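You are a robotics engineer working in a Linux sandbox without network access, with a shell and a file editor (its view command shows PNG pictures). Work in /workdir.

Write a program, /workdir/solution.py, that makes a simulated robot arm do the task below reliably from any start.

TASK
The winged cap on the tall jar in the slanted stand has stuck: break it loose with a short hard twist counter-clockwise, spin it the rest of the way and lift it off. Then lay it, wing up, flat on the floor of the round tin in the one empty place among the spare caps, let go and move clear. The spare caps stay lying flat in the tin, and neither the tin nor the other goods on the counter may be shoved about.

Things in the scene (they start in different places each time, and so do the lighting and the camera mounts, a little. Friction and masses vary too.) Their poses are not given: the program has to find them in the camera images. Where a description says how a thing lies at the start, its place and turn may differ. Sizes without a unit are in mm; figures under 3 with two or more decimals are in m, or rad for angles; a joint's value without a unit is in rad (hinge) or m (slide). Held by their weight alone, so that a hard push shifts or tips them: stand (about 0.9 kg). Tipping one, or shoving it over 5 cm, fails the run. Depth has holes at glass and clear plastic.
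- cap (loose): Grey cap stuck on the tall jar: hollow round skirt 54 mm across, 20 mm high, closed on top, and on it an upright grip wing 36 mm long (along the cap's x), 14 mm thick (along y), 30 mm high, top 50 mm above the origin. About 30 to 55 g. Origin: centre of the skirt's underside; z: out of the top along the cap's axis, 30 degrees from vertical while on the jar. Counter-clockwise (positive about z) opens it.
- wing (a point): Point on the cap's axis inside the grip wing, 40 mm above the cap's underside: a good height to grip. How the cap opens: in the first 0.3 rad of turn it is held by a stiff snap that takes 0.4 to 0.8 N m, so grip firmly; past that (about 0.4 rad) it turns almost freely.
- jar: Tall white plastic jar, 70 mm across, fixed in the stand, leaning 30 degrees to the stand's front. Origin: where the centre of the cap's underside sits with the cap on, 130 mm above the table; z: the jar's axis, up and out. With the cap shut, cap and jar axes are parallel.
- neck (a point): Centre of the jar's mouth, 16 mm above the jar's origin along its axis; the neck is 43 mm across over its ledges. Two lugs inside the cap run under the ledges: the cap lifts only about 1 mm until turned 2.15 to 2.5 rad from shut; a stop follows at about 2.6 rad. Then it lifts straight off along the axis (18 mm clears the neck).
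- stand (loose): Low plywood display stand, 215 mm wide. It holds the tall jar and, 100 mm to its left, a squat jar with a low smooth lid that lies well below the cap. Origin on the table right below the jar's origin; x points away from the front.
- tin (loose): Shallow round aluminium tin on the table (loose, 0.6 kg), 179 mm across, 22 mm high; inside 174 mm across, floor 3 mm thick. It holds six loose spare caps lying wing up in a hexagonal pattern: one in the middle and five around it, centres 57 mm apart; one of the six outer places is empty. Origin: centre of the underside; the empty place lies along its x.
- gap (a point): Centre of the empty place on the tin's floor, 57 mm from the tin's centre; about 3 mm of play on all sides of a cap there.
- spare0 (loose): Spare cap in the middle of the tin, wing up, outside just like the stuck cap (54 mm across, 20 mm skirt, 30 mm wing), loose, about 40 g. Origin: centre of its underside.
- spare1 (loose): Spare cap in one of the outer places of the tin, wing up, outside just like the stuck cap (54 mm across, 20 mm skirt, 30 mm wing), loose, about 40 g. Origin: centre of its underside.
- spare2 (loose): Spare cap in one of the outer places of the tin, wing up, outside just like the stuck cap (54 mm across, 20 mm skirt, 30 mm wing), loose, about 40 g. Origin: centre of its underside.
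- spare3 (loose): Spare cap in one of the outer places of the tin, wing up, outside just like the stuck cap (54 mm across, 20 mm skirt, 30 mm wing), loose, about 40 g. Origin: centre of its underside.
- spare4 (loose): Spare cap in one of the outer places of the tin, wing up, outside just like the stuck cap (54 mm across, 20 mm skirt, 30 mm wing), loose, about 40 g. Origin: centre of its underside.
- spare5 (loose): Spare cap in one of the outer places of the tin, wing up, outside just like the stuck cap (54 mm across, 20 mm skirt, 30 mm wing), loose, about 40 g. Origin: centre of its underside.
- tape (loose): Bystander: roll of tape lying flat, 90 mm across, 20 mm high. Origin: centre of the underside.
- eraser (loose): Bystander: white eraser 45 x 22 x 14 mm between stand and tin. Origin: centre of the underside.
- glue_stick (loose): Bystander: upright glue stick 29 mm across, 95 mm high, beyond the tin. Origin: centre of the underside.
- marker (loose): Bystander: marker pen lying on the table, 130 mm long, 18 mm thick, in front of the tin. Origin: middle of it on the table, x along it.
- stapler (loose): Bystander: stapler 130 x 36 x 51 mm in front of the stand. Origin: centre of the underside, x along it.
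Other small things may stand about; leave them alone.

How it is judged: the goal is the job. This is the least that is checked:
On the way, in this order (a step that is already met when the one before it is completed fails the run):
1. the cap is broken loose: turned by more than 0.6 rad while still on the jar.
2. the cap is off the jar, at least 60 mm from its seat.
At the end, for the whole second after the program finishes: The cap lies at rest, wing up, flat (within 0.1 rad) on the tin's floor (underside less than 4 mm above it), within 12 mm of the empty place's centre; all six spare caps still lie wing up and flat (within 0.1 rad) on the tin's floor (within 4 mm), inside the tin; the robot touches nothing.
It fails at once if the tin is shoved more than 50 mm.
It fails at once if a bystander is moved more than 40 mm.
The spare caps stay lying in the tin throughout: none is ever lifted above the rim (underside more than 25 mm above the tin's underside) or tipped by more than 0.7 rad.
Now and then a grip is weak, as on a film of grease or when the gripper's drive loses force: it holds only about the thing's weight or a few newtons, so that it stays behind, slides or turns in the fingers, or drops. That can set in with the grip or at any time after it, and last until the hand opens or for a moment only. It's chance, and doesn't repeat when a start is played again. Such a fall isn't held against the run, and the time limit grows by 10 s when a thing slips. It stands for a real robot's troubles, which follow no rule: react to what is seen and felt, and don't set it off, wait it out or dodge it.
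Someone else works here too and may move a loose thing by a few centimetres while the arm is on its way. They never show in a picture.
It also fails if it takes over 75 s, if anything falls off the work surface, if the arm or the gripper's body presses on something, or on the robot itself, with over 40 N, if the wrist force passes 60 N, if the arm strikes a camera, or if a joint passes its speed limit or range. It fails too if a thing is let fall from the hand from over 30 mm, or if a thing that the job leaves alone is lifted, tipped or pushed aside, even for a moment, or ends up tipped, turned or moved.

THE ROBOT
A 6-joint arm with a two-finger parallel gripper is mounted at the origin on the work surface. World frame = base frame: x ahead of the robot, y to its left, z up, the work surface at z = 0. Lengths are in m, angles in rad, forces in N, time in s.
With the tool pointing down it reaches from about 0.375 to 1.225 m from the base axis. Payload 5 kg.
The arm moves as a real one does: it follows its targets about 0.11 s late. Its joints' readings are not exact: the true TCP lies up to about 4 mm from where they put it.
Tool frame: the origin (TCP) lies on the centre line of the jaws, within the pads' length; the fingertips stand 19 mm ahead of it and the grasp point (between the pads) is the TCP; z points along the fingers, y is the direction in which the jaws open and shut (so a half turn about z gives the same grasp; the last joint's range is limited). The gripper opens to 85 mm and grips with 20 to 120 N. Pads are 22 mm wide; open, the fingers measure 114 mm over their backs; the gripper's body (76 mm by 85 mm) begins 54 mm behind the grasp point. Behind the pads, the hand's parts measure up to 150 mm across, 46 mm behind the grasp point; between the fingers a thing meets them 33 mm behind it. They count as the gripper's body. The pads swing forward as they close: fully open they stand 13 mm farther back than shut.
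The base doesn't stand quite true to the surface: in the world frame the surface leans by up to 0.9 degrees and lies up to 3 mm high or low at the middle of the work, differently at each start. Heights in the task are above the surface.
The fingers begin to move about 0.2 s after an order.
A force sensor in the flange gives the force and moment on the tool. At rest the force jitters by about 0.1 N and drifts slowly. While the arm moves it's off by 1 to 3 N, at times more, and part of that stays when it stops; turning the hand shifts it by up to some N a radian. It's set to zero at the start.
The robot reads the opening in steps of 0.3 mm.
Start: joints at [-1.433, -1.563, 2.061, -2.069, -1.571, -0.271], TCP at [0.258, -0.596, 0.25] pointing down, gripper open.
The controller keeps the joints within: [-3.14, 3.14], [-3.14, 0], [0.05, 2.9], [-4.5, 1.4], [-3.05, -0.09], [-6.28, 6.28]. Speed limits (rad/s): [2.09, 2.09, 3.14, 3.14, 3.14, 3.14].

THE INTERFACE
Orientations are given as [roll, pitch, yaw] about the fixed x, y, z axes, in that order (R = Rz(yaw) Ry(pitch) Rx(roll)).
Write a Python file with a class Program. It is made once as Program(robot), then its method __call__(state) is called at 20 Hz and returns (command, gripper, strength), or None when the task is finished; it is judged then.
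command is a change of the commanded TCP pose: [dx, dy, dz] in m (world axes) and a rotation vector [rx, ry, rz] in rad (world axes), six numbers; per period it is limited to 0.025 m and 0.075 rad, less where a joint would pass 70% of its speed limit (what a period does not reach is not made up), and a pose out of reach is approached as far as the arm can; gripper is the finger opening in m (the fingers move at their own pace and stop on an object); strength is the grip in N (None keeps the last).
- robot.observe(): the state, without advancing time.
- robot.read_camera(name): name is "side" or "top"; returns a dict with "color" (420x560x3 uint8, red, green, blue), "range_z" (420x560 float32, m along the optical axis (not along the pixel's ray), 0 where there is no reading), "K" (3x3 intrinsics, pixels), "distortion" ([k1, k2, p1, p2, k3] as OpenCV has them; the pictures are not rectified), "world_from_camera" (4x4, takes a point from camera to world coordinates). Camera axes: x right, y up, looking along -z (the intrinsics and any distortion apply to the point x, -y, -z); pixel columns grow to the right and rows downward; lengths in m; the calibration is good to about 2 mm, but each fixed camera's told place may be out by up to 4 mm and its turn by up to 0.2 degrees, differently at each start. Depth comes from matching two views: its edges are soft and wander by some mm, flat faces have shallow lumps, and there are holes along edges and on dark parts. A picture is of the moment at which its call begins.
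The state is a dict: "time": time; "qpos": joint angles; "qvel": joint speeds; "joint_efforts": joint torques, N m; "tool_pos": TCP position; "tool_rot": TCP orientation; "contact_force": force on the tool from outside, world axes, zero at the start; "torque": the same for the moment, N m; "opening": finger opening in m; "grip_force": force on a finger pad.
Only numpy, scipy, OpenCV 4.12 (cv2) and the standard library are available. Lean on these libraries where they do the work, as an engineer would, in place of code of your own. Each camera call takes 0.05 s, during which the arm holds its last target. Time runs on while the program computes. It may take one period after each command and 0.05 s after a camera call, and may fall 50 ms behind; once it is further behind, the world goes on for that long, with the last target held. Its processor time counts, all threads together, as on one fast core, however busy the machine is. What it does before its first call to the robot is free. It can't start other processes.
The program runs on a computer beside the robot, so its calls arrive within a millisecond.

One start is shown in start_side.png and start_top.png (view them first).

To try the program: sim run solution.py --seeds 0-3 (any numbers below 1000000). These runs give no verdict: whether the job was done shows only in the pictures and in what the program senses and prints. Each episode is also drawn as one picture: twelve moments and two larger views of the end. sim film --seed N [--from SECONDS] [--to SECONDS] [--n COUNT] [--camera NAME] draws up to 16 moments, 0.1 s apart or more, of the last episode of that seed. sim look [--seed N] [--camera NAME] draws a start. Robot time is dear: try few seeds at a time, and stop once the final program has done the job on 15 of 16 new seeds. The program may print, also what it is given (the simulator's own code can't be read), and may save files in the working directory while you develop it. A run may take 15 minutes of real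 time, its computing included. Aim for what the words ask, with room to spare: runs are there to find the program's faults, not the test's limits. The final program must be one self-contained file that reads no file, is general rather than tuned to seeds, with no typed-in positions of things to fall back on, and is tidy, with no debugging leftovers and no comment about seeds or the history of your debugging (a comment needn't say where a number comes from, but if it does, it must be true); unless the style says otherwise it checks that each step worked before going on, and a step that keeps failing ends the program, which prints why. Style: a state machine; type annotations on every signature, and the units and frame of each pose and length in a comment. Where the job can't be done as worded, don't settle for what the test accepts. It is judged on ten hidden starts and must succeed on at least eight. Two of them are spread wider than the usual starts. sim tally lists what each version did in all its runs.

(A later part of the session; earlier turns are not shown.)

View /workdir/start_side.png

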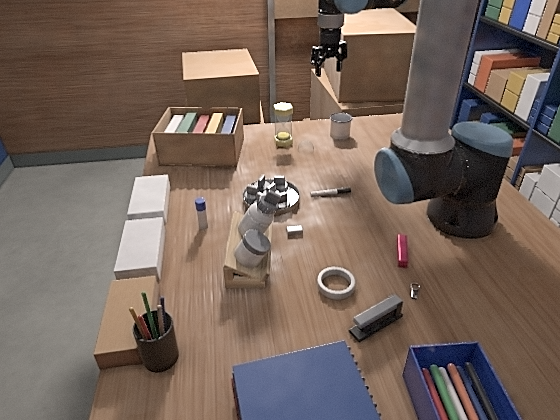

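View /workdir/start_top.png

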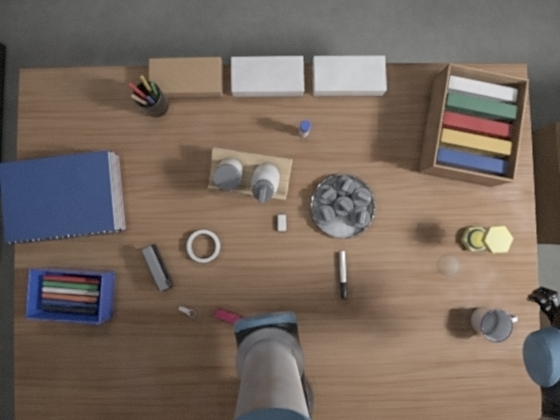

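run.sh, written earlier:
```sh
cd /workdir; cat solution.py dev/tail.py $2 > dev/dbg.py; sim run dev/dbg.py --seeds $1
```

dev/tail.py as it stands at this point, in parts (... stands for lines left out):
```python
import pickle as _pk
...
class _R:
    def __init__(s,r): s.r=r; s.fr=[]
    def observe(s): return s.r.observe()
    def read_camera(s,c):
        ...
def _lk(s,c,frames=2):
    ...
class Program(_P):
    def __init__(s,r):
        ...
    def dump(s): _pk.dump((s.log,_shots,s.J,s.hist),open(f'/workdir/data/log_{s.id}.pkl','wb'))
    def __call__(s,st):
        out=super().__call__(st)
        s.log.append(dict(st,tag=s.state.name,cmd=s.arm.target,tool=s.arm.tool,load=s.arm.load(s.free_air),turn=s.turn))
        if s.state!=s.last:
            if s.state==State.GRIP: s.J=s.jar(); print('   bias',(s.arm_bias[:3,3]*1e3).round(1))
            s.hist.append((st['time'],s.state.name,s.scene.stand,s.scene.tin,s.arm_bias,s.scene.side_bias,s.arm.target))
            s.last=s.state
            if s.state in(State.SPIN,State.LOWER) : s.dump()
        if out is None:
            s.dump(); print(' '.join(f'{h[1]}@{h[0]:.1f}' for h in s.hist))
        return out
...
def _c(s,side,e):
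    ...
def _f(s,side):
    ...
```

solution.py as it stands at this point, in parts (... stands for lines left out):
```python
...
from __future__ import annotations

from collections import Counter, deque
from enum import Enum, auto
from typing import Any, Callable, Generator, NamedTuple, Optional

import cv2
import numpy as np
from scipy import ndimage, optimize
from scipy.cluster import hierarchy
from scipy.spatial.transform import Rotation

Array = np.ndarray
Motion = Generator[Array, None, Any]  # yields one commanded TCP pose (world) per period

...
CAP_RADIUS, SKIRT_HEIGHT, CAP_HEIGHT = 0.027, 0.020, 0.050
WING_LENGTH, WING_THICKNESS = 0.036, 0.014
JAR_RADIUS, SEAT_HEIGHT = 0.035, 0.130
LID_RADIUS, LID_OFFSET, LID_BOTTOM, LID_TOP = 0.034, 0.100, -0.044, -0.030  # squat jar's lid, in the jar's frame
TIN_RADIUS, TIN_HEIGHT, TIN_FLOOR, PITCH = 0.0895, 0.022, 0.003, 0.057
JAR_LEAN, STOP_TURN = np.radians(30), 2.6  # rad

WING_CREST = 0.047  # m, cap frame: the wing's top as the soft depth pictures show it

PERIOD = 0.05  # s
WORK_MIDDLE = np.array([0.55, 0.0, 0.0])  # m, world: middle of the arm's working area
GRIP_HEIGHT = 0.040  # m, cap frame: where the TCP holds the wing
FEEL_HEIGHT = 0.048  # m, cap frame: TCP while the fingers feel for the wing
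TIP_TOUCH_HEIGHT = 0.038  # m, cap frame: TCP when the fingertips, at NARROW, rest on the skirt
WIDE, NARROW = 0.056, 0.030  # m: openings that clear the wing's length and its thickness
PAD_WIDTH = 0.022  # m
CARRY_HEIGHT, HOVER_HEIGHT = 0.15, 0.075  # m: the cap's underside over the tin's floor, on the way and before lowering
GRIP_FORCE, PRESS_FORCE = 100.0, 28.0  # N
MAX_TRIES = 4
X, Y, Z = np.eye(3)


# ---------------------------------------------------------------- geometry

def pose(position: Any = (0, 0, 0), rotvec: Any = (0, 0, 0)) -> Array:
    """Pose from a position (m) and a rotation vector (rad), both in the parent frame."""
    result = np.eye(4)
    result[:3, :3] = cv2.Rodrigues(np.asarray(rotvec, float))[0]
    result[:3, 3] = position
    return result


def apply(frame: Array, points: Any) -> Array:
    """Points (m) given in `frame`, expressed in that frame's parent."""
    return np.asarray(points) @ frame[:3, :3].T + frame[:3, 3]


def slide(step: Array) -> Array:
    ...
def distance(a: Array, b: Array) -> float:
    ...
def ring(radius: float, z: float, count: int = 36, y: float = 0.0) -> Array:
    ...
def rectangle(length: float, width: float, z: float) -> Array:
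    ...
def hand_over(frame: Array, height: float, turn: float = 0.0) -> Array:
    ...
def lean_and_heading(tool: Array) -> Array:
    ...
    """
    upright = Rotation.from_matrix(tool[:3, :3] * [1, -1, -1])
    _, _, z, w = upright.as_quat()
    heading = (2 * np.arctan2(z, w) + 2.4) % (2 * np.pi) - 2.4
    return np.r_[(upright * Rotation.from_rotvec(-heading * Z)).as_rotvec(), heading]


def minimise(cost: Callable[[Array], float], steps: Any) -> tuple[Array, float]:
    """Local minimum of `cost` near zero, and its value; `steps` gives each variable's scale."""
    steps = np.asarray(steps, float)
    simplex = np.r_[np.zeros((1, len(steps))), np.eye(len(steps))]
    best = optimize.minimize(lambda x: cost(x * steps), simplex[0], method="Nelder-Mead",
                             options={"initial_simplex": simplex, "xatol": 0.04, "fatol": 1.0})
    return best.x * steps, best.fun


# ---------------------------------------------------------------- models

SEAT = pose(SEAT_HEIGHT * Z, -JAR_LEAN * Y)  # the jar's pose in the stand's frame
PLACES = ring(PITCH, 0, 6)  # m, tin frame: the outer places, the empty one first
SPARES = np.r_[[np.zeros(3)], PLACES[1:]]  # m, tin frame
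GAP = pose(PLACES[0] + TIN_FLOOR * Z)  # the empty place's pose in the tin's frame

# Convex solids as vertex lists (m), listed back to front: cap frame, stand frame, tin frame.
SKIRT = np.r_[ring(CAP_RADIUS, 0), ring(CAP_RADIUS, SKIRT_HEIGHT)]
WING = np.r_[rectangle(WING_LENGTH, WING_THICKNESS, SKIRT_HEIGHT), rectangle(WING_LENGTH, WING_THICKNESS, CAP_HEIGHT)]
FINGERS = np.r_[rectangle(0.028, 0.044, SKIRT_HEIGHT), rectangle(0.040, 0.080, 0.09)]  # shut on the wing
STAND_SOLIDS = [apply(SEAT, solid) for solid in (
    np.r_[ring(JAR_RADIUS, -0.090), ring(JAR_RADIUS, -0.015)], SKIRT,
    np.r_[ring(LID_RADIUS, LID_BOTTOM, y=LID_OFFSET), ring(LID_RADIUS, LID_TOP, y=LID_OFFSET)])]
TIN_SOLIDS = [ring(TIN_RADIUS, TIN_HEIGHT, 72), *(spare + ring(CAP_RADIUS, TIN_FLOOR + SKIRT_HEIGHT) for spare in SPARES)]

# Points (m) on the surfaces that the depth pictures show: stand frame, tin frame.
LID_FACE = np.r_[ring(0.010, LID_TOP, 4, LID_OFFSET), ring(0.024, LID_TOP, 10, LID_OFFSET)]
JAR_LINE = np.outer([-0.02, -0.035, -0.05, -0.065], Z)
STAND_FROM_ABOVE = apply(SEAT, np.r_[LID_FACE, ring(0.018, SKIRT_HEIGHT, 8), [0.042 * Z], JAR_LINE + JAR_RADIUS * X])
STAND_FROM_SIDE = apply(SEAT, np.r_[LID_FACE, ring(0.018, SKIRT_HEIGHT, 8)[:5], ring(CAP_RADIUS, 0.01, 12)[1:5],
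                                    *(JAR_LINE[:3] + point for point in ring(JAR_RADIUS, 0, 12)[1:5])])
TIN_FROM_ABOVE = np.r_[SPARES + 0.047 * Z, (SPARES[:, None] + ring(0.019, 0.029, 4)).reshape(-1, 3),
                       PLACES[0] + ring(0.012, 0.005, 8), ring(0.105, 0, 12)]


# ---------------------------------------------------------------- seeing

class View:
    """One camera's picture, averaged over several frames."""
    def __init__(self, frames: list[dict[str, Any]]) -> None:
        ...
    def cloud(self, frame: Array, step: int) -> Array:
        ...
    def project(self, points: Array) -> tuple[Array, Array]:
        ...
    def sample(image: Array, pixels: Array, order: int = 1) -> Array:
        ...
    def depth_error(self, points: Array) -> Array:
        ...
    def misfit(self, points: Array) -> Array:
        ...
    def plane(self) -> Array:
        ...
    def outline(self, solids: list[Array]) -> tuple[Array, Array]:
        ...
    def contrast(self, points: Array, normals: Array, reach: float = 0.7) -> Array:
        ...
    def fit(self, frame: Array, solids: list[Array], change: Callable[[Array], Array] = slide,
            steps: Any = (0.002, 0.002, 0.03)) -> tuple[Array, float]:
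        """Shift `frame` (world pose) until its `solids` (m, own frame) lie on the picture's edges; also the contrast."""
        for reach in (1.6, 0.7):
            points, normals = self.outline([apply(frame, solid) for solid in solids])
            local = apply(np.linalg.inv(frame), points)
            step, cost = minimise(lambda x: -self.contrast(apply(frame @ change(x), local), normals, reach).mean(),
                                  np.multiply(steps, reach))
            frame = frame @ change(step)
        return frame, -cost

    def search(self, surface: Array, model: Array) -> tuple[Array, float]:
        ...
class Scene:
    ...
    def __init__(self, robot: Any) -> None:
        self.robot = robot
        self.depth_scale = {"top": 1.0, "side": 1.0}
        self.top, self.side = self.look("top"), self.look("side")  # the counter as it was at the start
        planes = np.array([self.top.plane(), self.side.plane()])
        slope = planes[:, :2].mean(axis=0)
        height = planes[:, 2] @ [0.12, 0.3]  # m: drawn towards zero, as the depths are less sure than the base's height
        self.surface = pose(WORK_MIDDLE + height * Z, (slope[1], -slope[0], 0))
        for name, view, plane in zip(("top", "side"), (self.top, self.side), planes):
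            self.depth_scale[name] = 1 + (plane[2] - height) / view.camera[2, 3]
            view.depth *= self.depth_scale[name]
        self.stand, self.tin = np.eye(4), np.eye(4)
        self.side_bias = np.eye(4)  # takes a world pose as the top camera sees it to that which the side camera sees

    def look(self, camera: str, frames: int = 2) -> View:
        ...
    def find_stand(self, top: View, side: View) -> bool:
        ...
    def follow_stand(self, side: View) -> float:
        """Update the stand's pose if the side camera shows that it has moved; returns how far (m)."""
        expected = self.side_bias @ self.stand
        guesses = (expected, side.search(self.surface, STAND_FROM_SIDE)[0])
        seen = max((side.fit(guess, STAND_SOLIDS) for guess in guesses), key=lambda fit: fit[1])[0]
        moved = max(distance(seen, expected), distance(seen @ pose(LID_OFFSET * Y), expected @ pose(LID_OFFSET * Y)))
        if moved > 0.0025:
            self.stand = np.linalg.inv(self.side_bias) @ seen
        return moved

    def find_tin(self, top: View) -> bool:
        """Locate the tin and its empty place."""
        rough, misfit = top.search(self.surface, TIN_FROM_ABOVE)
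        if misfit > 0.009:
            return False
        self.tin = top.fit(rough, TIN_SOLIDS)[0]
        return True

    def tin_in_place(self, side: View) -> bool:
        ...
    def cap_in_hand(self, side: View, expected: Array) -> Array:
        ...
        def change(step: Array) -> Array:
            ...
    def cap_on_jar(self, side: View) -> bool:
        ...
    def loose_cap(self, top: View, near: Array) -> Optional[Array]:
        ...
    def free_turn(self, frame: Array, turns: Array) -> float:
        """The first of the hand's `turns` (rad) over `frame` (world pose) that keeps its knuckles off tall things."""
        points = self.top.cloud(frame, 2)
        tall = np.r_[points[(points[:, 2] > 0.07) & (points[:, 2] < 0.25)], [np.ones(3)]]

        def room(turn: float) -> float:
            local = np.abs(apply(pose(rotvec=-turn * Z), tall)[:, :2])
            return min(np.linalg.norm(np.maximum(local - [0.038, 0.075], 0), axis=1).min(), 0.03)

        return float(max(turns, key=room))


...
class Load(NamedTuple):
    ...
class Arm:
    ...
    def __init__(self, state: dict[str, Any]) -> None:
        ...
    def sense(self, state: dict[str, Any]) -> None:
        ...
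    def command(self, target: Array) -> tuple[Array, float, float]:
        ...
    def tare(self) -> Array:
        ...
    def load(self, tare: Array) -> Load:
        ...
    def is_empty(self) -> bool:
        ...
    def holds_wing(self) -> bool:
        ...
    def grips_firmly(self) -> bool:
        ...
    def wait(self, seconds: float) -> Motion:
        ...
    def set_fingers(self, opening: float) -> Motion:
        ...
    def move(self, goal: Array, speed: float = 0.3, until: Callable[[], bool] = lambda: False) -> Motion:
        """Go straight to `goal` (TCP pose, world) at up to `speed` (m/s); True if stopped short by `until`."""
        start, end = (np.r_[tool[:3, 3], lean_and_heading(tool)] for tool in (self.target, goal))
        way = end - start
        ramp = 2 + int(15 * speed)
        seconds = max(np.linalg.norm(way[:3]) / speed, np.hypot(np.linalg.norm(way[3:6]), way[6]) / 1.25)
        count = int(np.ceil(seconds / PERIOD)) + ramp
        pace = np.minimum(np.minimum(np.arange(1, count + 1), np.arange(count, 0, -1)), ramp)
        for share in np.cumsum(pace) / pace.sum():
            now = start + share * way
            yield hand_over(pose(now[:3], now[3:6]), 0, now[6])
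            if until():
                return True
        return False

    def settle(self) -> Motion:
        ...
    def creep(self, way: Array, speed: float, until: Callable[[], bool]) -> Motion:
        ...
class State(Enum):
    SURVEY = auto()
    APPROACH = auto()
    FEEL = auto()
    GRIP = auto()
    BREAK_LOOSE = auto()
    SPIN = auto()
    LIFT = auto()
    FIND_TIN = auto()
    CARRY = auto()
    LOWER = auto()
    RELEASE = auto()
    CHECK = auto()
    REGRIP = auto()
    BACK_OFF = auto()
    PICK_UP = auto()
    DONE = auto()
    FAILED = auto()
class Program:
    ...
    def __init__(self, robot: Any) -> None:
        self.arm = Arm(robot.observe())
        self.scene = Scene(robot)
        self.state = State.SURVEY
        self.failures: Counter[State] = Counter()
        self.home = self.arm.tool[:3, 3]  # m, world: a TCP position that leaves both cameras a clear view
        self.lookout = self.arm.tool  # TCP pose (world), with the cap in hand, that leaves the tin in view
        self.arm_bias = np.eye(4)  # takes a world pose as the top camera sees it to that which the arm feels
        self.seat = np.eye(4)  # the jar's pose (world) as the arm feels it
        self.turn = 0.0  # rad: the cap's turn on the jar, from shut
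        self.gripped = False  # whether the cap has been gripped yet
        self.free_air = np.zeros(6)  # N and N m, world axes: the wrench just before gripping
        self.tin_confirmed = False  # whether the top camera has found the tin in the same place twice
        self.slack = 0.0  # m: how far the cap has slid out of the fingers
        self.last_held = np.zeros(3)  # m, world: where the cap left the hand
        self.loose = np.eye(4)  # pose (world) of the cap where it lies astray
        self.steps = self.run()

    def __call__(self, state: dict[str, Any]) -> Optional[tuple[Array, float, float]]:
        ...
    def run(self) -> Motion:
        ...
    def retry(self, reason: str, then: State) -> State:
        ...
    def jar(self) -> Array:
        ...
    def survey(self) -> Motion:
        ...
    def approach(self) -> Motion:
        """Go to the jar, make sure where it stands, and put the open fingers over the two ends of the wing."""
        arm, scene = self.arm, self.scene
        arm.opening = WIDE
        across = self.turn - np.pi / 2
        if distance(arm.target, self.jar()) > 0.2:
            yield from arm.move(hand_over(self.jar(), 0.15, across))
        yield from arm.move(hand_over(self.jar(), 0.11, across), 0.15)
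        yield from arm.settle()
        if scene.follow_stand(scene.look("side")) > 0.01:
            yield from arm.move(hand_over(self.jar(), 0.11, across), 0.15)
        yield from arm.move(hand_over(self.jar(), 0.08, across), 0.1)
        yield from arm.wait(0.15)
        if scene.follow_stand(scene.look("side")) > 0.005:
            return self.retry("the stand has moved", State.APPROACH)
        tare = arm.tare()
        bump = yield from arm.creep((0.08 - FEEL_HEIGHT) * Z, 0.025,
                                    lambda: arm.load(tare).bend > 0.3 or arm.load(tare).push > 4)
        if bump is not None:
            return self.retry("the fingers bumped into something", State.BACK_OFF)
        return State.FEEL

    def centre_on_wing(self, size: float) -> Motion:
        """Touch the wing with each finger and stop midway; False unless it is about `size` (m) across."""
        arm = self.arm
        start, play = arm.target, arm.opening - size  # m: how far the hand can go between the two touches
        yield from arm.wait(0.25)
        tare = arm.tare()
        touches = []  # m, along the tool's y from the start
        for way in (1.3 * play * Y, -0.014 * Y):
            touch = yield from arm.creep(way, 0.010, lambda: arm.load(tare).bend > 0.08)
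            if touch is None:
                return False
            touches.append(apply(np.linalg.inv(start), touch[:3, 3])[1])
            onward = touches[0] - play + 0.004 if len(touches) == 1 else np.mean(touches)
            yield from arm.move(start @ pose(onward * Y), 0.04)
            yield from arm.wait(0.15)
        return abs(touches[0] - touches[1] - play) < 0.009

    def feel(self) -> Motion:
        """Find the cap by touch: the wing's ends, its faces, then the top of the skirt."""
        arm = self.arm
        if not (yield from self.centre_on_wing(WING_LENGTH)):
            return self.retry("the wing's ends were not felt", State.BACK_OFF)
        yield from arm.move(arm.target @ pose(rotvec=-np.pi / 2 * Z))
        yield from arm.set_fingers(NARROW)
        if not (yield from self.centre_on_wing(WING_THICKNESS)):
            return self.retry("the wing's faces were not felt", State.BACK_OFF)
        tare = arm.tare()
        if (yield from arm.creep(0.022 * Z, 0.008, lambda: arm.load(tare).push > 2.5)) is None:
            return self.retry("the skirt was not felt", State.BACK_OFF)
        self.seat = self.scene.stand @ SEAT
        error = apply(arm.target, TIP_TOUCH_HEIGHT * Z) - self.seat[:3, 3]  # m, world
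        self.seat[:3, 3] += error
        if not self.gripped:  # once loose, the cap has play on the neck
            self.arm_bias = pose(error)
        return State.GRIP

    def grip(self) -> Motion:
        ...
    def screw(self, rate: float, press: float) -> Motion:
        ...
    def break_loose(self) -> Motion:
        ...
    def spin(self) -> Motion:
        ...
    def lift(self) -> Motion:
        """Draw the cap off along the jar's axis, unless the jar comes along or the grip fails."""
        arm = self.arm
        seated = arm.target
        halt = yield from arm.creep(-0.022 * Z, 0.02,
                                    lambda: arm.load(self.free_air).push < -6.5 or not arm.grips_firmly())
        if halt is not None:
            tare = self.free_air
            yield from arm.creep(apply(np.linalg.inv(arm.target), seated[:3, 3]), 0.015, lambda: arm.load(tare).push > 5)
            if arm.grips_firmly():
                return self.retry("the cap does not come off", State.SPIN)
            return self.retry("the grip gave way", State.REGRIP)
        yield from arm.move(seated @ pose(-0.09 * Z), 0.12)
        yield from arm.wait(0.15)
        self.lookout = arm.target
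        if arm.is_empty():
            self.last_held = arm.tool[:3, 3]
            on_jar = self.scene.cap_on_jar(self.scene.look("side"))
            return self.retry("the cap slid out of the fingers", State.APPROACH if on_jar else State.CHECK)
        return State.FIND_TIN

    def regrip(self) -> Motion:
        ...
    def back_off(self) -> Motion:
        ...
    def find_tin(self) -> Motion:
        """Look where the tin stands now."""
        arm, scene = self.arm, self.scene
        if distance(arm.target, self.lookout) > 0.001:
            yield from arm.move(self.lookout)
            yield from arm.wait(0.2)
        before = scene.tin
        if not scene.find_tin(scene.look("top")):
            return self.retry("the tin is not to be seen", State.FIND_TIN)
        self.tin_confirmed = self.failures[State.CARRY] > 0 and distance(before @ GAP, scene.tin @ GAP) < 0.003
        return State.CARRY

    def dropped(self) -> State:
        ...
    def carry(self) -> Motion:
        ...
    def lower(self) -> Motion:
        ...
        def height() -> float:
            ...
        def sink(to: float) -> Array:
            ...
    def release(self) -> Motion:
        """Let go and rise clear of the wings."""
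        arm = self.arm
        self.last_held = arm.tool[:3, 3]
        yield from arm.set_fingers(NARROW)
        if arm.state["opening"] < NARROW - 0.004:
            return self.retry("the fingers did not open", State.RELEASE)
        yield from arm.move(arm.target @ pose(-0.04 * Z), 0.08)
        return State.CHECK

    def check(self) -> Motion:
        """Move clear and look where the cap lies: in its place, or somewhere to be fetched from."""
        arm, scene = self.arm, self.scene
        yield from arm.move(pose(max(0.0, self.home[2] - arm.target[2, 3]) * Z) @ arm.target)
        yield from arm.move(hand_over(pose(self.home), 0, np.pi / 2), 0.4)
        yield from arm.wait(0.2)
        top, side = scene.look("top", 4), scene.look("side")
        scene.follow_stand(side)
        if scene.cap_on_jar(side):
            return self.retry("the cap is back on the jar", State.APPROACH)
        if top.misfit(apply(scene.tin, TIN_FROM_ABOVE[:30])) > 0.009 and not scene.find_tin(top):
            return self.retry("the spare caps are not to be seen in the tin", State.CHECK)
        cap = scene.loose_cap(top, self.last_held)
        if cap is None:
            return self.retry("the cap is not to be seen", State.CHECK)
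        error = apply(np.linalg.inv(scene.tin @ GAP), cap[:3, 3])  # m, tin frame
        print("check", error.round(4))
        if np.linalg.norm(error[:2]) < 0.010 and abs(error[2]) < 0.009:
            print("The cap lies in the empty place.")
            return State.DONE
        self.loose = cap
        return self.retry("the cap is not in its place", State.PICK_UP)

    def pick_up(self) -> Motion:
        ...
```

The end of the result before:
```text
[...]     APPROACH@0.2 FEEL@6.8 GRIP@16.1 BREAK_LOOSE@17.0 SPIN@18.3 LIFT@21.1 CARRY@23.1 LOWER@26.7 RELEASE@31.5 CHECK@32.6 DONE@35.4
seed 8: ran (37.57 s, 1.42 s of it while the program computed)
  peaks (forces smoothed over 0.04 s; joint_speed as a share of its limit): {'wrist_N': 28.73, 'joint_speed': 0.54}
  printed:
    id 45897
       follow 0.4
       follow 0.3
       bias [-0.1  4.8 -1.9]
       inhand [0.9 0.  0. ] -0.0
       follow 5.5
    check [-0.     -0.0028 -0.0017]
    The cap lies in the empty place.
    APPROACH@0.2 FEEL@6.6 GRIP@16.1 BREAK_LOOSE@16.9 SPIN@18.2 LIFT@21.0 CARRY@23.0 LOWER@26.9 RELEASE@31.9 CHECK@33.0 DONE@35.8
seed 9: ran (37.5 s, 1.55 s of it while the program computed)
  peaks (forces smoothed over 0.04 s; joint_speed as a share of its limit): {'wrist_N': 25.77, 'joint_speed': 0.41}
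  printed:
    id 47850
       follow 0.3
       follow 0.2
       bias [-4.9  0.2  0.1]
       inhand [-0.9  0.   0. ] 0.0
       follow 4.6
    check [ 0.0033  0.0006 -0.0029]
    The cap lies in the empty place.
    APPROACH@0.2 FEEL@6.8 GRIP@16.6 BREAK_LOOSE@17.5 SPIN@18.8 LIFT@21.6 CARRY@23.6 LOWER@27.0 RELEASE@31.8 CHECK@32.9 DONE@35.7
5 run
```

```bash
cd /workdir; cat > dev/inj.py <<'E'

MODES={45644:'table',46215:'lean',42977:'stay',45897:'sideA',47850:'sideB'}
_Q=Program
class Program(_Q):
    done=False
    def spot(s):
        p=s.scene.top.cloud(np.eye(4),2);p=p[apply(np.linalg.inv(s.scene.surface),p)[:,2]>.009]
        c=np.mgrid[.42:.62:.01,-.15:.15:.01].reshape(2,-1).T
        d=np.linalg.norm(c[:,None]-p[None,:,:2],axis=2).min(1)
        g=s.scene.surface.copy();g[:3,3]=apply(g,np.r_[c[d.argmax()],0]-WORK_MIDDLE);return s.arm_bias@g
    def lift(s):
        if MODES.get(s.id)=='stay' and not s.done:
            s.done=True;a=s.arm;seated=a.target
            yield from a.move(seated@pose(-.006*Z),.02);yield from a.set_fingers(.02)
            yield from a.move(seated@pose(-.09*Z),.12);yield from a.set_fingers(0)
            on=s.scene.cap_on_jar(s.scene.look('side'));print('on jar',on);return State.APPROACH
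        return (yield from super().lift())
    def carry(s):
        m=MODES.get(s.id);a=s.arm
        if s.done or m is None: return (yield from super().carry())
        s.done=True
        if m=='lean':
            g=s.scene.surface.copy();g[:3,3]=apply(s.arm_bias@s.scene.tin,[.047,.010,.003])
            yield from a.move(hand_over(g,.19,2.2));yield from a.move(hand_over(g,.064,2.2),.15);T=a.target
        else:
            g=s.spot();yield from a.move(hand_over(g,.19,2.2))
            if m=='table': T=hand_over(g,.055,2.2)
            else: T=hand_over(pose(g[:3,3]+.05*Z,-1.15*Y),0,np.pi if m=='sideA' else np.pi/2)
            yield from a.move(pose(.1*Z)@T);yield from a.move(T,.15)
        yield from a.wait(.3);yield from a.set_fingers(.03 if m=='lean' else .06);s.last_held=a.tool[:3,3]
        yield from a.move(T@pose(-.04*Z),.1)
        return State.CHECK
E
sh dev/run.sh 5-9 dev/inj.py | grep -v "drawn\|follow"
```

```text
seed 5: ran (53.7 s, 1.7 s of it while the program computed)
  peaks (forces smoothed over 0.04 s; joint_speed as a share of its limit): {'wrist_N': 22.94, 'joint_speed': 0.44}
  printed:
    id 45644
       bias [-1.   2.7 -1.6]
    check [-0.2119 -0.0788 -0.0082]
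    31.4 s, CHECK: the cap is not in its place -> PICK_UP
       inhand [ 0.9 -0.   0. ] 0.0
    check [ 0.0013  0.0011 -0.005 ]
    The cap lies in the empty place.
    APPROACH@0.2 FEEL@6.9 GRIP@16.5 BREAK_LOOSE@17.4 SPIN@18.3 LIFT@21.7 CARRY@23.7 CHECK@28.0 PICK_UP@31.4 CARRY@40.3 LOWER@43.1 RELEASE@48.0 CHECK@49.1 DONE@51.9
seed 6: ran (32.17 s, 1.07 s of it while the program computed)
  peaks (forces smoothed over 0.04 s; joint_speed as a share of its limit): {'wrist_N': 25.89, 'joint_speed': 0.41}
  printed:
    id 46215
       bias [-0.5  3.9 -0.8]
    check [-0.0031  0.0073  0.0038]
    The cap lies in the empty place.
    APPROACH@0.2 FEEL@6.8 GRIP@16.3 BREAK_LOOSE@17.2 SPIN@18.5 LIFT@21.3 CARRY@23.3 CHECK@27.9 DONE@30.4
seed 7: ran (54.09 s, 1.69 s of it while the program computed)
  peaks (forces smoothed over 0.04 s; joint_speed as a share of its limit): {'wrist_N': 26.38, 'joint_speed': 0.41}
  printed:
    id 42977
       bias [0.7 4.  0.3]
    on jar True
       bias [0.7 4.  0.3]
       inhand [0. 0. 0.] -0.0
    check [ 0.0024  0.0006 -0.0029]
    The cap lies in the empty place.
    APPROACH@0.2 FEEL@6.7 GRIP@16.1 BREAK_LOOSE@17.0 SPIN@18.3 LIFT@21.1 APPROACH@23.2 FEEL@27.4 GRIP@36.5 SPIN@37.4 LIFT@38.0 CARRY@40.0 LOWER@43.6 RELEASE@48.4 CHECK@49.5 DONE@52.3
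seed 8: stopped at 25.79 s: the arm or the gripper's body pressed on something with over 40 N (25.79 s, 1.0 s of it while the program computed)
  peaks (forces smoothed over 0.04 s; joint_speed as a share of its limit): {'wrist_N': 29.09, 'joint_speed': 0.7}
  printed:
    id 45897
       bias [-0.1  4.8 -1.9]
seed 9: ran (57.97 s, 1.82 s of it while the program computed)
  peaks (forces smoothed over 0.04 s; joint_speed as a share of its limit): {'wrist_N': 26.21, 'joint_speed': 0.7}
  printed:
    id 47850
       bias [-4.9  0.2  0.1]
    20.4 s, SPIN: the grip gave way -> REGRIP
       bias [-4.9  0.2  0.1]
    check [ 0.2207  0.1409 -0.0047]
    33.8 s, CHECK: the cap is not in its place -> PICK_UP
       inhand [-0.9  0.   0. ] -0.0
    check [ 0.0023 -0.0026 -0.0045]
    The cap lies in the empty place.
    APPROACH@0.2 FEEL@6.8 GRIP@16.4 BREAK_LOOSE@17.4 SPIN@18.7 REGRIP@20.4 GRIP@20.9 SPIN@21.9 LIFT@23.0 CARRY@25.0 CHECK@30.3 PICK_UP@33.8 CARRY@44.4 LOWER@47.4 RELEASE@52.3 CHECK@53.3 DONE@56.2
5 run
```

```bash
cd /workdir; python3 - <<'E'
import sys,pickle
sys.path.insert(0,'.')
from solution import *
cols=[]
for id in (45644,46215,47850):
    log,shots,J,hist=pickle.load(open(f'data/log_{id}.pkl','rb'))
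    h=[h for h in hist if h[1]=='CHECK'][0];col=[]
    for c in('top','side'):
        fr=[s for s in shots if s[0]>h[0] and s[1]==c][0][2];v=View(fr);u=v.project(h[6][:3,3]*[1,1,0]+[0.02,0,.03])[0].astype(int)
        col.append(cv2.resize(fr[0]['color'][u[1]-35:u[1]+35,u[0]-35:u[0]+35,::-1],None,fx=6,fy=6,interpolation=cv2.INTER_CUBIC))
    cols.append(np.vstack(col))
cv2.imwrite('pics/a.png',np.hstack(cols))
log=pickle.load(open(f'data/log_47850.pkl','rb'))[0]
print([(round(l['time'],2),round(l['grip_force'],1),l['opening']) for l in log if 20.2<l['time']<20.8])
E
cp -r data data_inj; ls -t pics | head
```

View /workdir/pics/a.png

```text
film_23_9.png
film_23_8.png
film_23_7.png
film_23_6.png
film_23_5.png
film_18_9.png
film_18_8.png
film_18_7.png
film_18_6.png
film_18_5.png
Traceback (most recent call last):
  File "<stdin>", line 6, in <module>
ModuleNotFoundError: No module named 'program'
```

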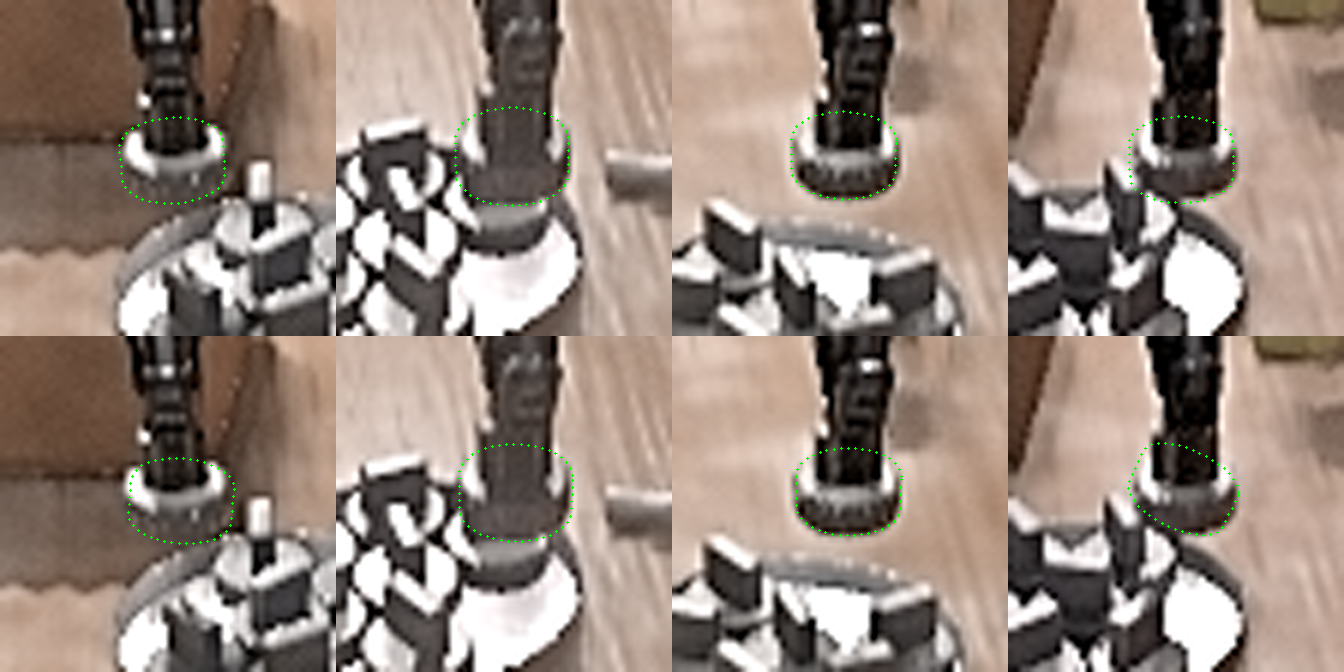

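```bash
cd /workdir; echo "from solution import *" > program.py; sed -i 's/load=s.arm.load(s.free_air)/load=tuple(s.arm.load(s.free_air))/' dev/tail.py; python3 - <<'E'
import sys,pickle
sys.path.insert(0,'.')
from solution import *
cols=[]
for id in (45644,46215,47850):
    log,shots,J,hist=pickle.load(open(f'data/log_{id}.pkl','rb'))
    h=[h for h in hist if h[1]=='CHECK'][0];col=[]
    for c in('top','side'):
        fr=[s for s in shots if s[0]>h[0] and s[1]==c][0][2];v=View(fr);u=v.project(h[6][:3,3]*[1,1,0]+[0.02,0,.03])[0].astype(int)
        col.append(cv2.resize(fr[0]['color'][u[1]-35:u[1]+35,u[0]-35:u[0]+35,::-1],None,fx=6,fy=6,interpolation=cv2.INTER_CUBIC))
    cols.append(np.vstack(col))
cv2.imwrite('pics/a.png',np.hstack(cols))
log=pickle.load(open(f'data/log_47850.pkl','rb'))[0]
print([(round(l['time'],2),round(l['grip_force'],1),l['opening']) for l in log if 20.2<l['time']<20.8])
E
```

View /workdir/pics/a.png

View /workdir/pics/film_23_8.png

```text
[(20.25, 96.4, 0.012512), (20.3, 74.9, 0.012784), (20.35, 12.8, 0.013872), (20.4, 5.6, 0.013872), (20.45, 5.0, 0.013872), (20.5, 4.8, 0.013872), (20.55, 4.8, 0.013872), (20.6, 4.8, 0.013872), (20.65, 4.8, 0.013872), (20.7, 4.8, 0.013872), (20.75, 0.0, 0.019856)]
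```

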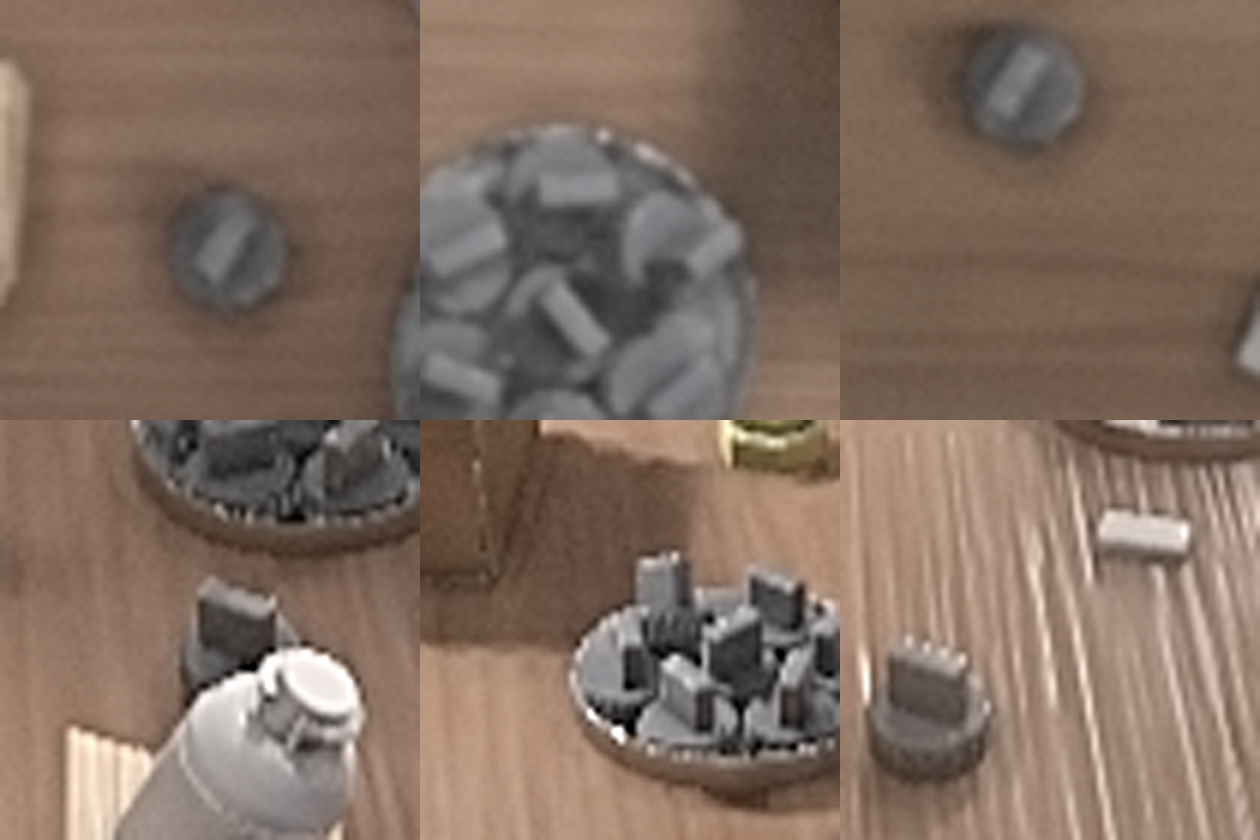

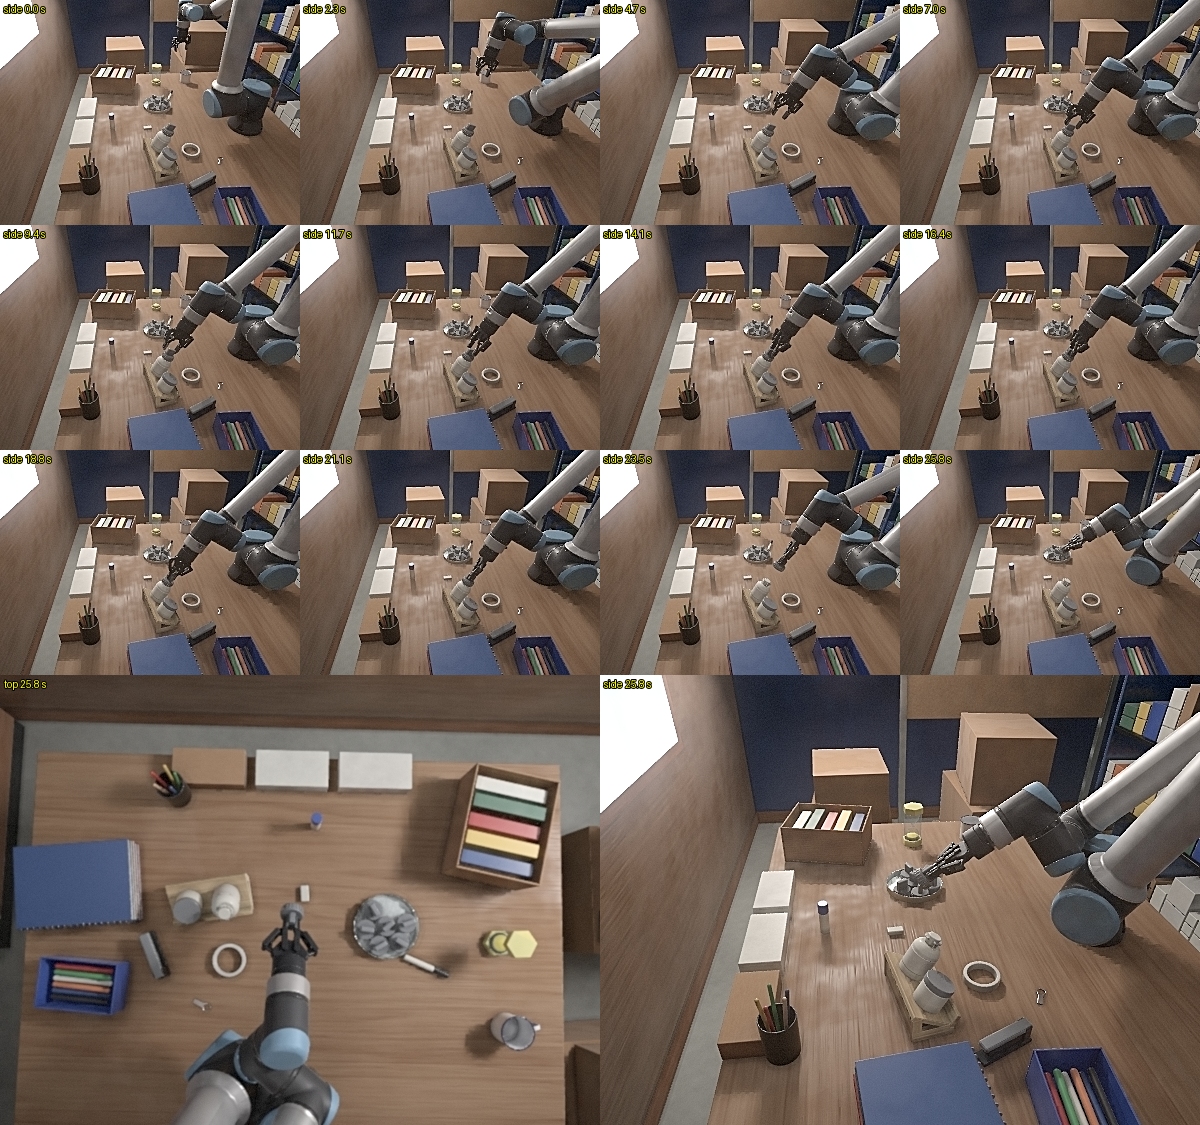

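```bash
cd /workdir; cat > dev/kin.py <<'E'
import sys,pickle
sys.path.insert(0,'.')
from solution import *
np.set_printoptions(suppress=True,precision=3,linewidth=200)
d=[.1807,0,0,.17415,.11985,.11655];a=[0,-.6127,-.57155,0,0,0];al=[np.pi/2,0,0,np.pi/2,-np.pi/2,0]
def fk(q):
    T=pose(rotvec=np.pi*Z);o=[]
    for i in range(6): T=T@pose(d[i]*Z,q[i]*Z)@pose(a[i]*X,al[i]*X);o.append(T)
    return o
log=pickle.load(open('data/log_45897.pkl','rb'))[0]
E=np.linalg.inv(fk(log[0]['qpos'])[-1])@log[0]['tool'];print(E,(fk(log[200]['qpos'])[-1]@E-log[200]['tool'])[:3,3])
def ik(T,q):
    def r(q): D=fk(q)[-1]@E;return np.r_[D[:3,3]-T[:3,3],.3*Rotation.from_matrix(D[:3,:3]@T[:3,:3].T).as_rotvec()]
    return optimize.least_squares(r,q).x
def clear(q):
    o=fk(q);s=o[0][:3,3];ax=o[0][:3,2];e=o[1][:3,3]
    seg=lambda p,q:np.linspace(p,q,25)
    up=seg(s+.176*ax,e+.176*ax);sh=seg(s,s+.176*ax);w=np.r_[seg(o[2][:3,3]+.039*ax,o[3][:3,3]),seg(o[3][:3,3],o[4][:3,3])]
    m=lambda A,B:np.linalg.norm(A[:,None]-B[None],axis=2).min()
    return np.array([q[2],m(w,up),m(w,sh)])
print('seed8 worst',max((clear(l['qpos']) for l in log),key=lambda c:c[0]),[ (l['tag'],l['time']) for l in log if l['qpos'][2]==max(k['qpos'][2] for k in log)])
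q0=log[200]['qpos']
print('collision approx',clear(ik(hand_over(pose((.47,-.03,.165),-1.05*Y),0,np.pi),q0)))
for x,y,yaw in((.5,.12,.1),(.5,0,0),(.45,.1,0),(.45,0,.4),(.45,0,-.4),(.42,.05,0)):
    print(x,y,yaw,[clear(ik(hand_over(pose((x,y,0),yaw*Z)@SEAT,h),q0)) for h in(.04,.11,.15)])
import glob
for f in glob.glob('data/log_*'):
    try: l,sh,J,h=pickle.load(open(f,'rb'))
    except ValueError: continue
    p=View(sh[0][2]).cloud(np.eye(4),1);v=View(sh[0][2]);r=np.hypot(p[:,0],p[:,1]);m=(r>.45)&(p[:,1]<-.3)&(p[:,0]>.3)&(p[:,2]<.3)
    print(h[1][2][:2,3],np.arctan2(h[1][2][1,0],h[1][2][0,0]).round(2),h[1][3][:2,3],p[m][p[m][:,2].argmax()])
E
python3 dev/kin.py
```

```text
[[ 0.     1.     0.     0.   ]
 [-1.     0.    -0.     0.   ]
 [-0.    -0.     1.     0.154]
 [ 0.     0.     0.     1.   ]] [-0.  0. -0.]
seed8 worst [2.691 0.249 0.268] [('FEEL', 8.0917)]
collision approx [3.265 0.071 0.084]
0.5 0.12 0.1 [array([2.695, 0.247, 0.266]), array([2.669, 0.26 , 0.28 ]), array([2.641, 0.275, 0.296])]
0.5 0 0 [array([2.718, 0.235, 0.252]), array([2.684, 0.252, 0.271]), array([2.651, 0.27 , 0.291])]
0.45 0.1 0 [array([2.771, 0.207, 0.222]), array([2.725, 0.231, 0.248]), array([2.685, 0.252, 0.271])]
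0.45 0 0.4 [array([2.739, 0.224, 0.24 ]), array([2.665, 0.262, 0.283]), array([2.609, 0.29 , 0.314])]
0.45 0 -0.4 [array([2.77 , 0.208, 0.223]), array([2.721, 0.234, 0.25 ]), array([2.681, 0.254, 0.273])]
0.42 0.05 0 [array([2.824, 0.179, 0.192]), array([2.751, 0.218, 0.233]), array([2.694, 0.247, 0.266])]
[0.695 0.15 ] 0.13 [ 0.463 -0.152] [ 0.43  -0.516  0.146]
[0.617 0.034] -0.21 [ 0.526 -0.15 ] [ 0.432 -0.519  0.138]
[0.537 0.142] -0.25 [ 0.595 -0.22 ] [ 0.74  -0.43   0.123]
[0.589 0.221] -0.12 [ 0.55  -0.107] [ 0.758 -0.432  0.117]
[0.675 0.113] -0.14 [ 0.516 -0.228] [ 0.788 -0.442  0.125]
[0.625 0.226] -0.21 [ 0.56  -0.103] [ 0.649 -0.412  0.115]
[0.493 0.175] 0.14 [ 0.47  -0.251] [ 0.69  -0.429  0.119]
[0.655 0.167] -0.06 [ 0.499 -0.258] [ 0.659 -0.419  0.119]
[0.585 0.217] 0.04 [ 0.603 -0.223] [ 0.801 -0.445  0.126]
```

```bash
cd /workdir; python3 dev/res.py 45644 42977 47850 46215 48083; python3 - <<'E'
s=open('solution.py').read()
def rep(a,b):
    global s
    assert s.count(a)==1,(a,s.count(a)); s=s.replace(a,b)
rep('''        """Go straight to `goal` (TCP pose, world) at up to `speed` (m/s); True if stopped short by `until`."""
        start, end = (np.r_[tool[:3, 3], lean_and_heading(tool)] for tool in (self.target, goal))
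        way = end - start
        ramp = 2 + int(15 * speed)
        seconds = max(np.linalg.norm(way[:3]) / speed, np.hypot(np.linalg.norm(way[3:6]), way[6]) / 1.25)
''','''        """Go to `goal` (TCP pose, world) at up to `speed` (m/s); True if stopped short by `until`.

        The path curves around the base, which keeps the wrist away from the shoulder.
        """
        start, end = (np.r_[np.hypot(*tool[:2, 3]), np.arctan2(tool[1, 3], tool[0, 3]), tool[2, 3], lean_and_heading(tool)]
                      for tool in (self.target, goal))  # radius (m), bearing (rad), height (m), orientation (rad)
        way = end - start
        length = np.linalg.norm(way[:3] * [1, max(start[0], end[0]), 1])  # m
        seconds = max(length / speed, np.linalg.norm(way[3:]) / TURN_SPEED)
        ramp = 2 + int(15 * speed)  # periods to gather speed in
''')
rep('''            now = start + share * way
            yield hand_over(pose(now[:3], now[3:6]), 0, now[6])
''','''            radius, bearing, height, *lean, heading = start + share * way
            yield hand_over(pose((radius * np.cos(bearing), radius * np.sin(bearing), height), lean), 0, heading)
''')
rep("MAX_TRIES = 4","TURN_SPEED = 1.25  # rad/s\nMAX_TRIES = 4")
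rep('''        guesses = (expected, side.search(self.surface, STAND_FROM_SIDE)[0])
''','''        found, misfit = side.search(self.surface, STAND_FROM_SIDE)
        guesses = [expected, found] if misfit < 0.010 and distance(found, expected) < 0.12 else [expected]
''')
rep('''        self.tin = top.fit(rough, TIN_SOLIDS)[0]
''','''        self.tin = top.fit(rough, TIN_SOLIDS)[0]
        self.clutter = top.cloud(np.eye(4), 2)
''')
rep('''        points = self.top.cloud(frame, 2)
        tall = np.r_[points[(points[:, 2] > 0.07) & (points[:, 2] < 0.25)], [np.ones(3)]]
''','''        points = apply(np.linalg.inv(frame), self.clutter)
        tall = points[(points[:, 2] > 0.07) & (points[:, 2] < 0.2)]  # m, in `frame`
''')
rep('''            local = np.abs(apply(pose(rotvec=-turn * Z), tall)[:, :2])
            return min(np.linalg.norm(np.maximum(local - [0.038, 0.075], 0), axis=1).min(), 0.03)
''','''            """Clearance around the hand, m; any more than 30 mm counts the same."""
            local = np.abs(apply(pose(rotvec=-turn * Z), tall)[:, :2])
            return np.linalg.norm(np.maximum(local - HAND_HALF_SIZE, 0), axis=1).min(initial=0.03)
''')
rep("PAD_WIDTH = 0.022  # m\n","PAD_WIDTH = 0.022  # m\nHAND_HALF_SIZE = (0.038, 0.075)  # m, tool frame: along x and y\n")
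rep('''        self.stand, self.tin = np.eye(4), np.eye(4)
''','''        self.stand, self.tin = np.eye(4), np.eye(4)  # world poses, once found
        self.clutter = np.empty((0, 3))  # m, world: all that stood about when the tin was last found
''')
rep('''TIN_FROM_ABOVE = np.r_[SPARES + 0.047 * Z, (SPARES[:, None] + ring(0.019, 0.029, 4)).reshape(-1, 3),
                       PLACES[0] + ring(0.012, 0.005, 8), ring(0.105, 0, 12)]''','''SPARES_FROM_ABOVE = np.r_[SPARES + WING_CREST * Z, (SPARES[:, None] + ring(0.019, 0.029, 4)).reshape(-1, 3)]
TIN_FROM_ABOVE = np.r_[SPARES_FROM_ABOVE, PLACES[0] + ring(0.012, 0.005, 8), ring(0.105, 0, 12)]''')
rep("TIN_FROM_ABOVE[:30]","SPARES_FROM_ABOVE")
rep("WING_CREST = 0.047","WING_CREST = 0.045")
rep("SPARES + WING_CREST * Z","SPARES + (TIN_FLOOR + WING_CREST) * Z")
rep('''        print("check", error.round(4))
        if np.linalg.norm(error[:2]) < 0.010 and abs(error[2]) < 0.009:
            print("The cap lies in the empty place.")
            return State.DONE
        self.loose = cap
        return self.retry("the cap is not in its place", State.PICK_UP)
''','''        # The depths alone barely tell a leaning cap from a flat one, so a cap that fell in is laid down afresh.
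        if self.set_down and np.linalg.norm(error[:2]) < 0.010 and error[2] < 0.004:
            print("The cap lies in the empty place.")
            return State.DONE
        self.loose, self.set_down = cap, False
        return self.retry("the cap is not flat in its place", State.PICK_UP)
''')
rep('''        self.last_held = arm.tool[:3, 3]
        yield from arm.set_fingers(NARROW)
''','''        self.last_held, self.set_down = arm.tool[:3, 3], True
        yield from arm.set_fingers(NARROW)
''')
rep('''        self.last_held = np.zeros(3)''','''        self.set_down = False  # whether the cap was felt to stand on the tin's floor when it was let go
        self.last_held = np.zeros(3)''')
rep('''            tare = self.free_air
            yield from arm.creep(apply(np.linalg.inv(arm.target), seated[:3, 3]), 0.015, lambda: arm.load(tare).push > 5)
''','''            back = apply(np.linalg.inv(arm.target), seated[:3, 3])  # m, tool frame
            yield from arm.creep(back, 0.015, lambda: arm.load(self.free_air).push > 5)
''')
rep("push < -6.5","push < -5.5")
rep("        arm, scene = self.arm, self.scene\n        cap = self.arm_bias @ self.loose\n","        arm = self.arm\n        cap = self.arm_bias @ self.loose  # world pose\n")
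s=s.replace("position: Any","position: ArrayLike").replace("rotvec: Any","rotvec: ArrayLike").replace("points: Any","points: ArrayLike").replace("steps: Any","steps: ArrayLike")
rep("from scipy import","from numpy.typing import ArrayLike\nfrom scipy import")
open('solution.py','w').write(s)
E
cat >> dev/tail.py <<'E'
_lc=Scene.loose_cap
def _l(s,top,near):
    c=_lc(s,top,near)
    if c is not None: print('   loose(world mm)',((c-s.tin@GAP)[:3,3]*1e3).round(1))
    return c
Scene.loose_cap=_l
E
cat > dev/inj2.py <<'E'

_Q2=Program
class Program(_Q2):
    n=0
    def survey(s):
        r=yield from super().survey()
        if s.id==48083: s.scene.stand=s.scene.stand@slide([.025,-.02,.15])
        return r
    def find_tin(s):
        r=yield from super().find_tin()
        s.n+=1
        if s.n==1 and s.id==48083: s.scene.tin=s.scene.tin@slide([-.02,.02,0])
        return r
    def lower(s):
        if s.id==45936 and s.n==1:
            s.n+=1;yield from s.arm.move(pose(s.scene.tin[:3,:3]@[.005,.005,0])@s.arm.target,.05);yield from s.arm.wait(.3)
        return (yield from super().lower())
E
cat dev/inj.py dev/inj2.py > dev/inj3.py; sh dev/run.sh 3,4,6 dev/inj3.py | grep -v drawn;python3 dev/res.py 45936 48083 46215
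```

View /workdir/pics/a.png

```text
45644 stand [588.83 220.66  -0.12] moved [6.12 0.16 0.06] tin [ 550.72 -106.96   -2.37] moved [-0.24 -0.4   0.  ] snap 0.63 stop 2.68 pull -2.5 end -1.0
42977 stand [675.27 112.88  -0.14] moved [ 5.18 -0.3   0.04] tin [ 516.62 -227.79    2.29] moved [ 0.03  0.12 -0.  ] snap 0.75 stop 2.65 pull -3.0 end -0.2
47850 stand [695.32 149.72   0.13] moved [1.95 1.43 0.01] tin [ 463.15 -150.91    0.58] moved [-0.57 -0.64 -0.01] snap 0.72 stop 2.65 pull -3.3 end -0.1
46215 stand [655.25 167.37  -0.06] moved [ 6.05 -0.09  0.05] tin [ 499.09 -257.88   -1.09] moved [-0.21  0.52  0.02] snap 0.75 stop 2.65 pull -2.1 end 0.0
48083 stand [624.92 226.09  -0.21] moved [ 6.05 -1.07  0.04] tin [ 559.38 -102.9     2.62] moved [-0.07  0.3  -0.02] snap 0.73 stop 2.65 pull -2.3 end -0.6
seed 3: ran (42.85 s, 1.5 s of it while the program computed)
  peaks (forces smoothed over 0.04 s; joint_speed as a share of its limit): {'wrist_N': 26.73, 'joint_speed': 0.41}
  printed:
    id 45936
       follow 0.8
       follow 0.8
       bias [-0.7  4.8 -2.1]
       inhand [1.8 0.  0. ] 0.0
       follow 5.7
       loose(world mm) [ 0.7 -2.3 -1.4]
    The cap lies in the empty place.
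    APPROACH@0.2 FEEL@7.5 GRIP@17.1 BREAK_LOOSE@17.9 SPIN@19.2 LIFT@22.1 CARRY@24.1 LOWER@28.1 RELEASE@37.1 CHECK@38.2 DONE@41.0
seed 4: ran (45.18 s, 2.38 s of it while the program computed)
  peaks (forces smoothed over 0.04 s; joint_speed as a share of its limit): {'wrist_N': 27.62, 'joint_speed': 0.41}
  printed:
    id 48083
       follow 31.8
       follow 0.1
       bias [-0.4  2.4  1.5]
       inhand [0.9 0.  0. ] -0.0
    28.9 s, CARRY: the tin has moved -> FIND_TIN
       inhand [-0.  0.  0.] -0.0
       follow 5.5
       loose(world mm) [-5.2 -1.5  0.6]
    The cap lies in the empty place.
    APPROACH@0.2 FEEL@7.9 GRIP@17.2 BREAK_LOOSE@18.1 SPIN@19.4 LIFT@22.1 CARRY@24.1 FIND_TIN@28.9 CARRY@30.7 LOWER@34.4 RELEASE@39.2 CHECK@40.3 DONE@43.4
seed 6: stopped at 85.00 s: out of time (85.0 s, 2.18 s of it while the program computed)
  peaks (forces smoothed over 0.04 s; joint_speed as a share of its limit): {'wrist_N': 25.2, 'joint_speed': 0.41}
  printed:
    id 46215
       follow 0.4
       follow 0.3
       bias [-0.5  3.9 -0.8]
    18.3 s, BREAK_LOOSE: the grip gave way -> REGRIP
       bias [-0.5  3.9 -0.8]
       follow 8.9
       loose(world mm) [ -1.9 -12.9   6.3]
    33.2 s, CHECK: the cap is not flat in its place -> PICK_UP
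       inhand [2.7 0.  0. ] 0.0
    68.9 s, LOWER: the cap did not reach the tin's floor -> FIND_TIN
       inhand [2.7 0.  0. ] 0.0
3 run
45936 stand [584.62 217.15   0.04] moved [7.67 0.49 0.06] tin [ 603.12 -222.72    3.13] moved [-0.22  0.01 -0.  ] snap 0.76 stop 2.65 pull -2.8 end -0.5
48083 stand [625.16 226.01  -0.2 ] moved [ 6.51 -0.52  0.04] tin [ 559.55 -102.98    2.62] moved [-0.35  0.54 -0.02] snap 0.72 stop 2.63 pull -3.2 end 0.1
46215 stand [655.25 167.37  -0.06] moved [8.09 0.03 0.06] tin [ 498.97 -257.64   -1.1 ] moved [ 0.   -0.03  0.  ] snap 0.74 stop 2.66 pull -2.3 end 0.2
```

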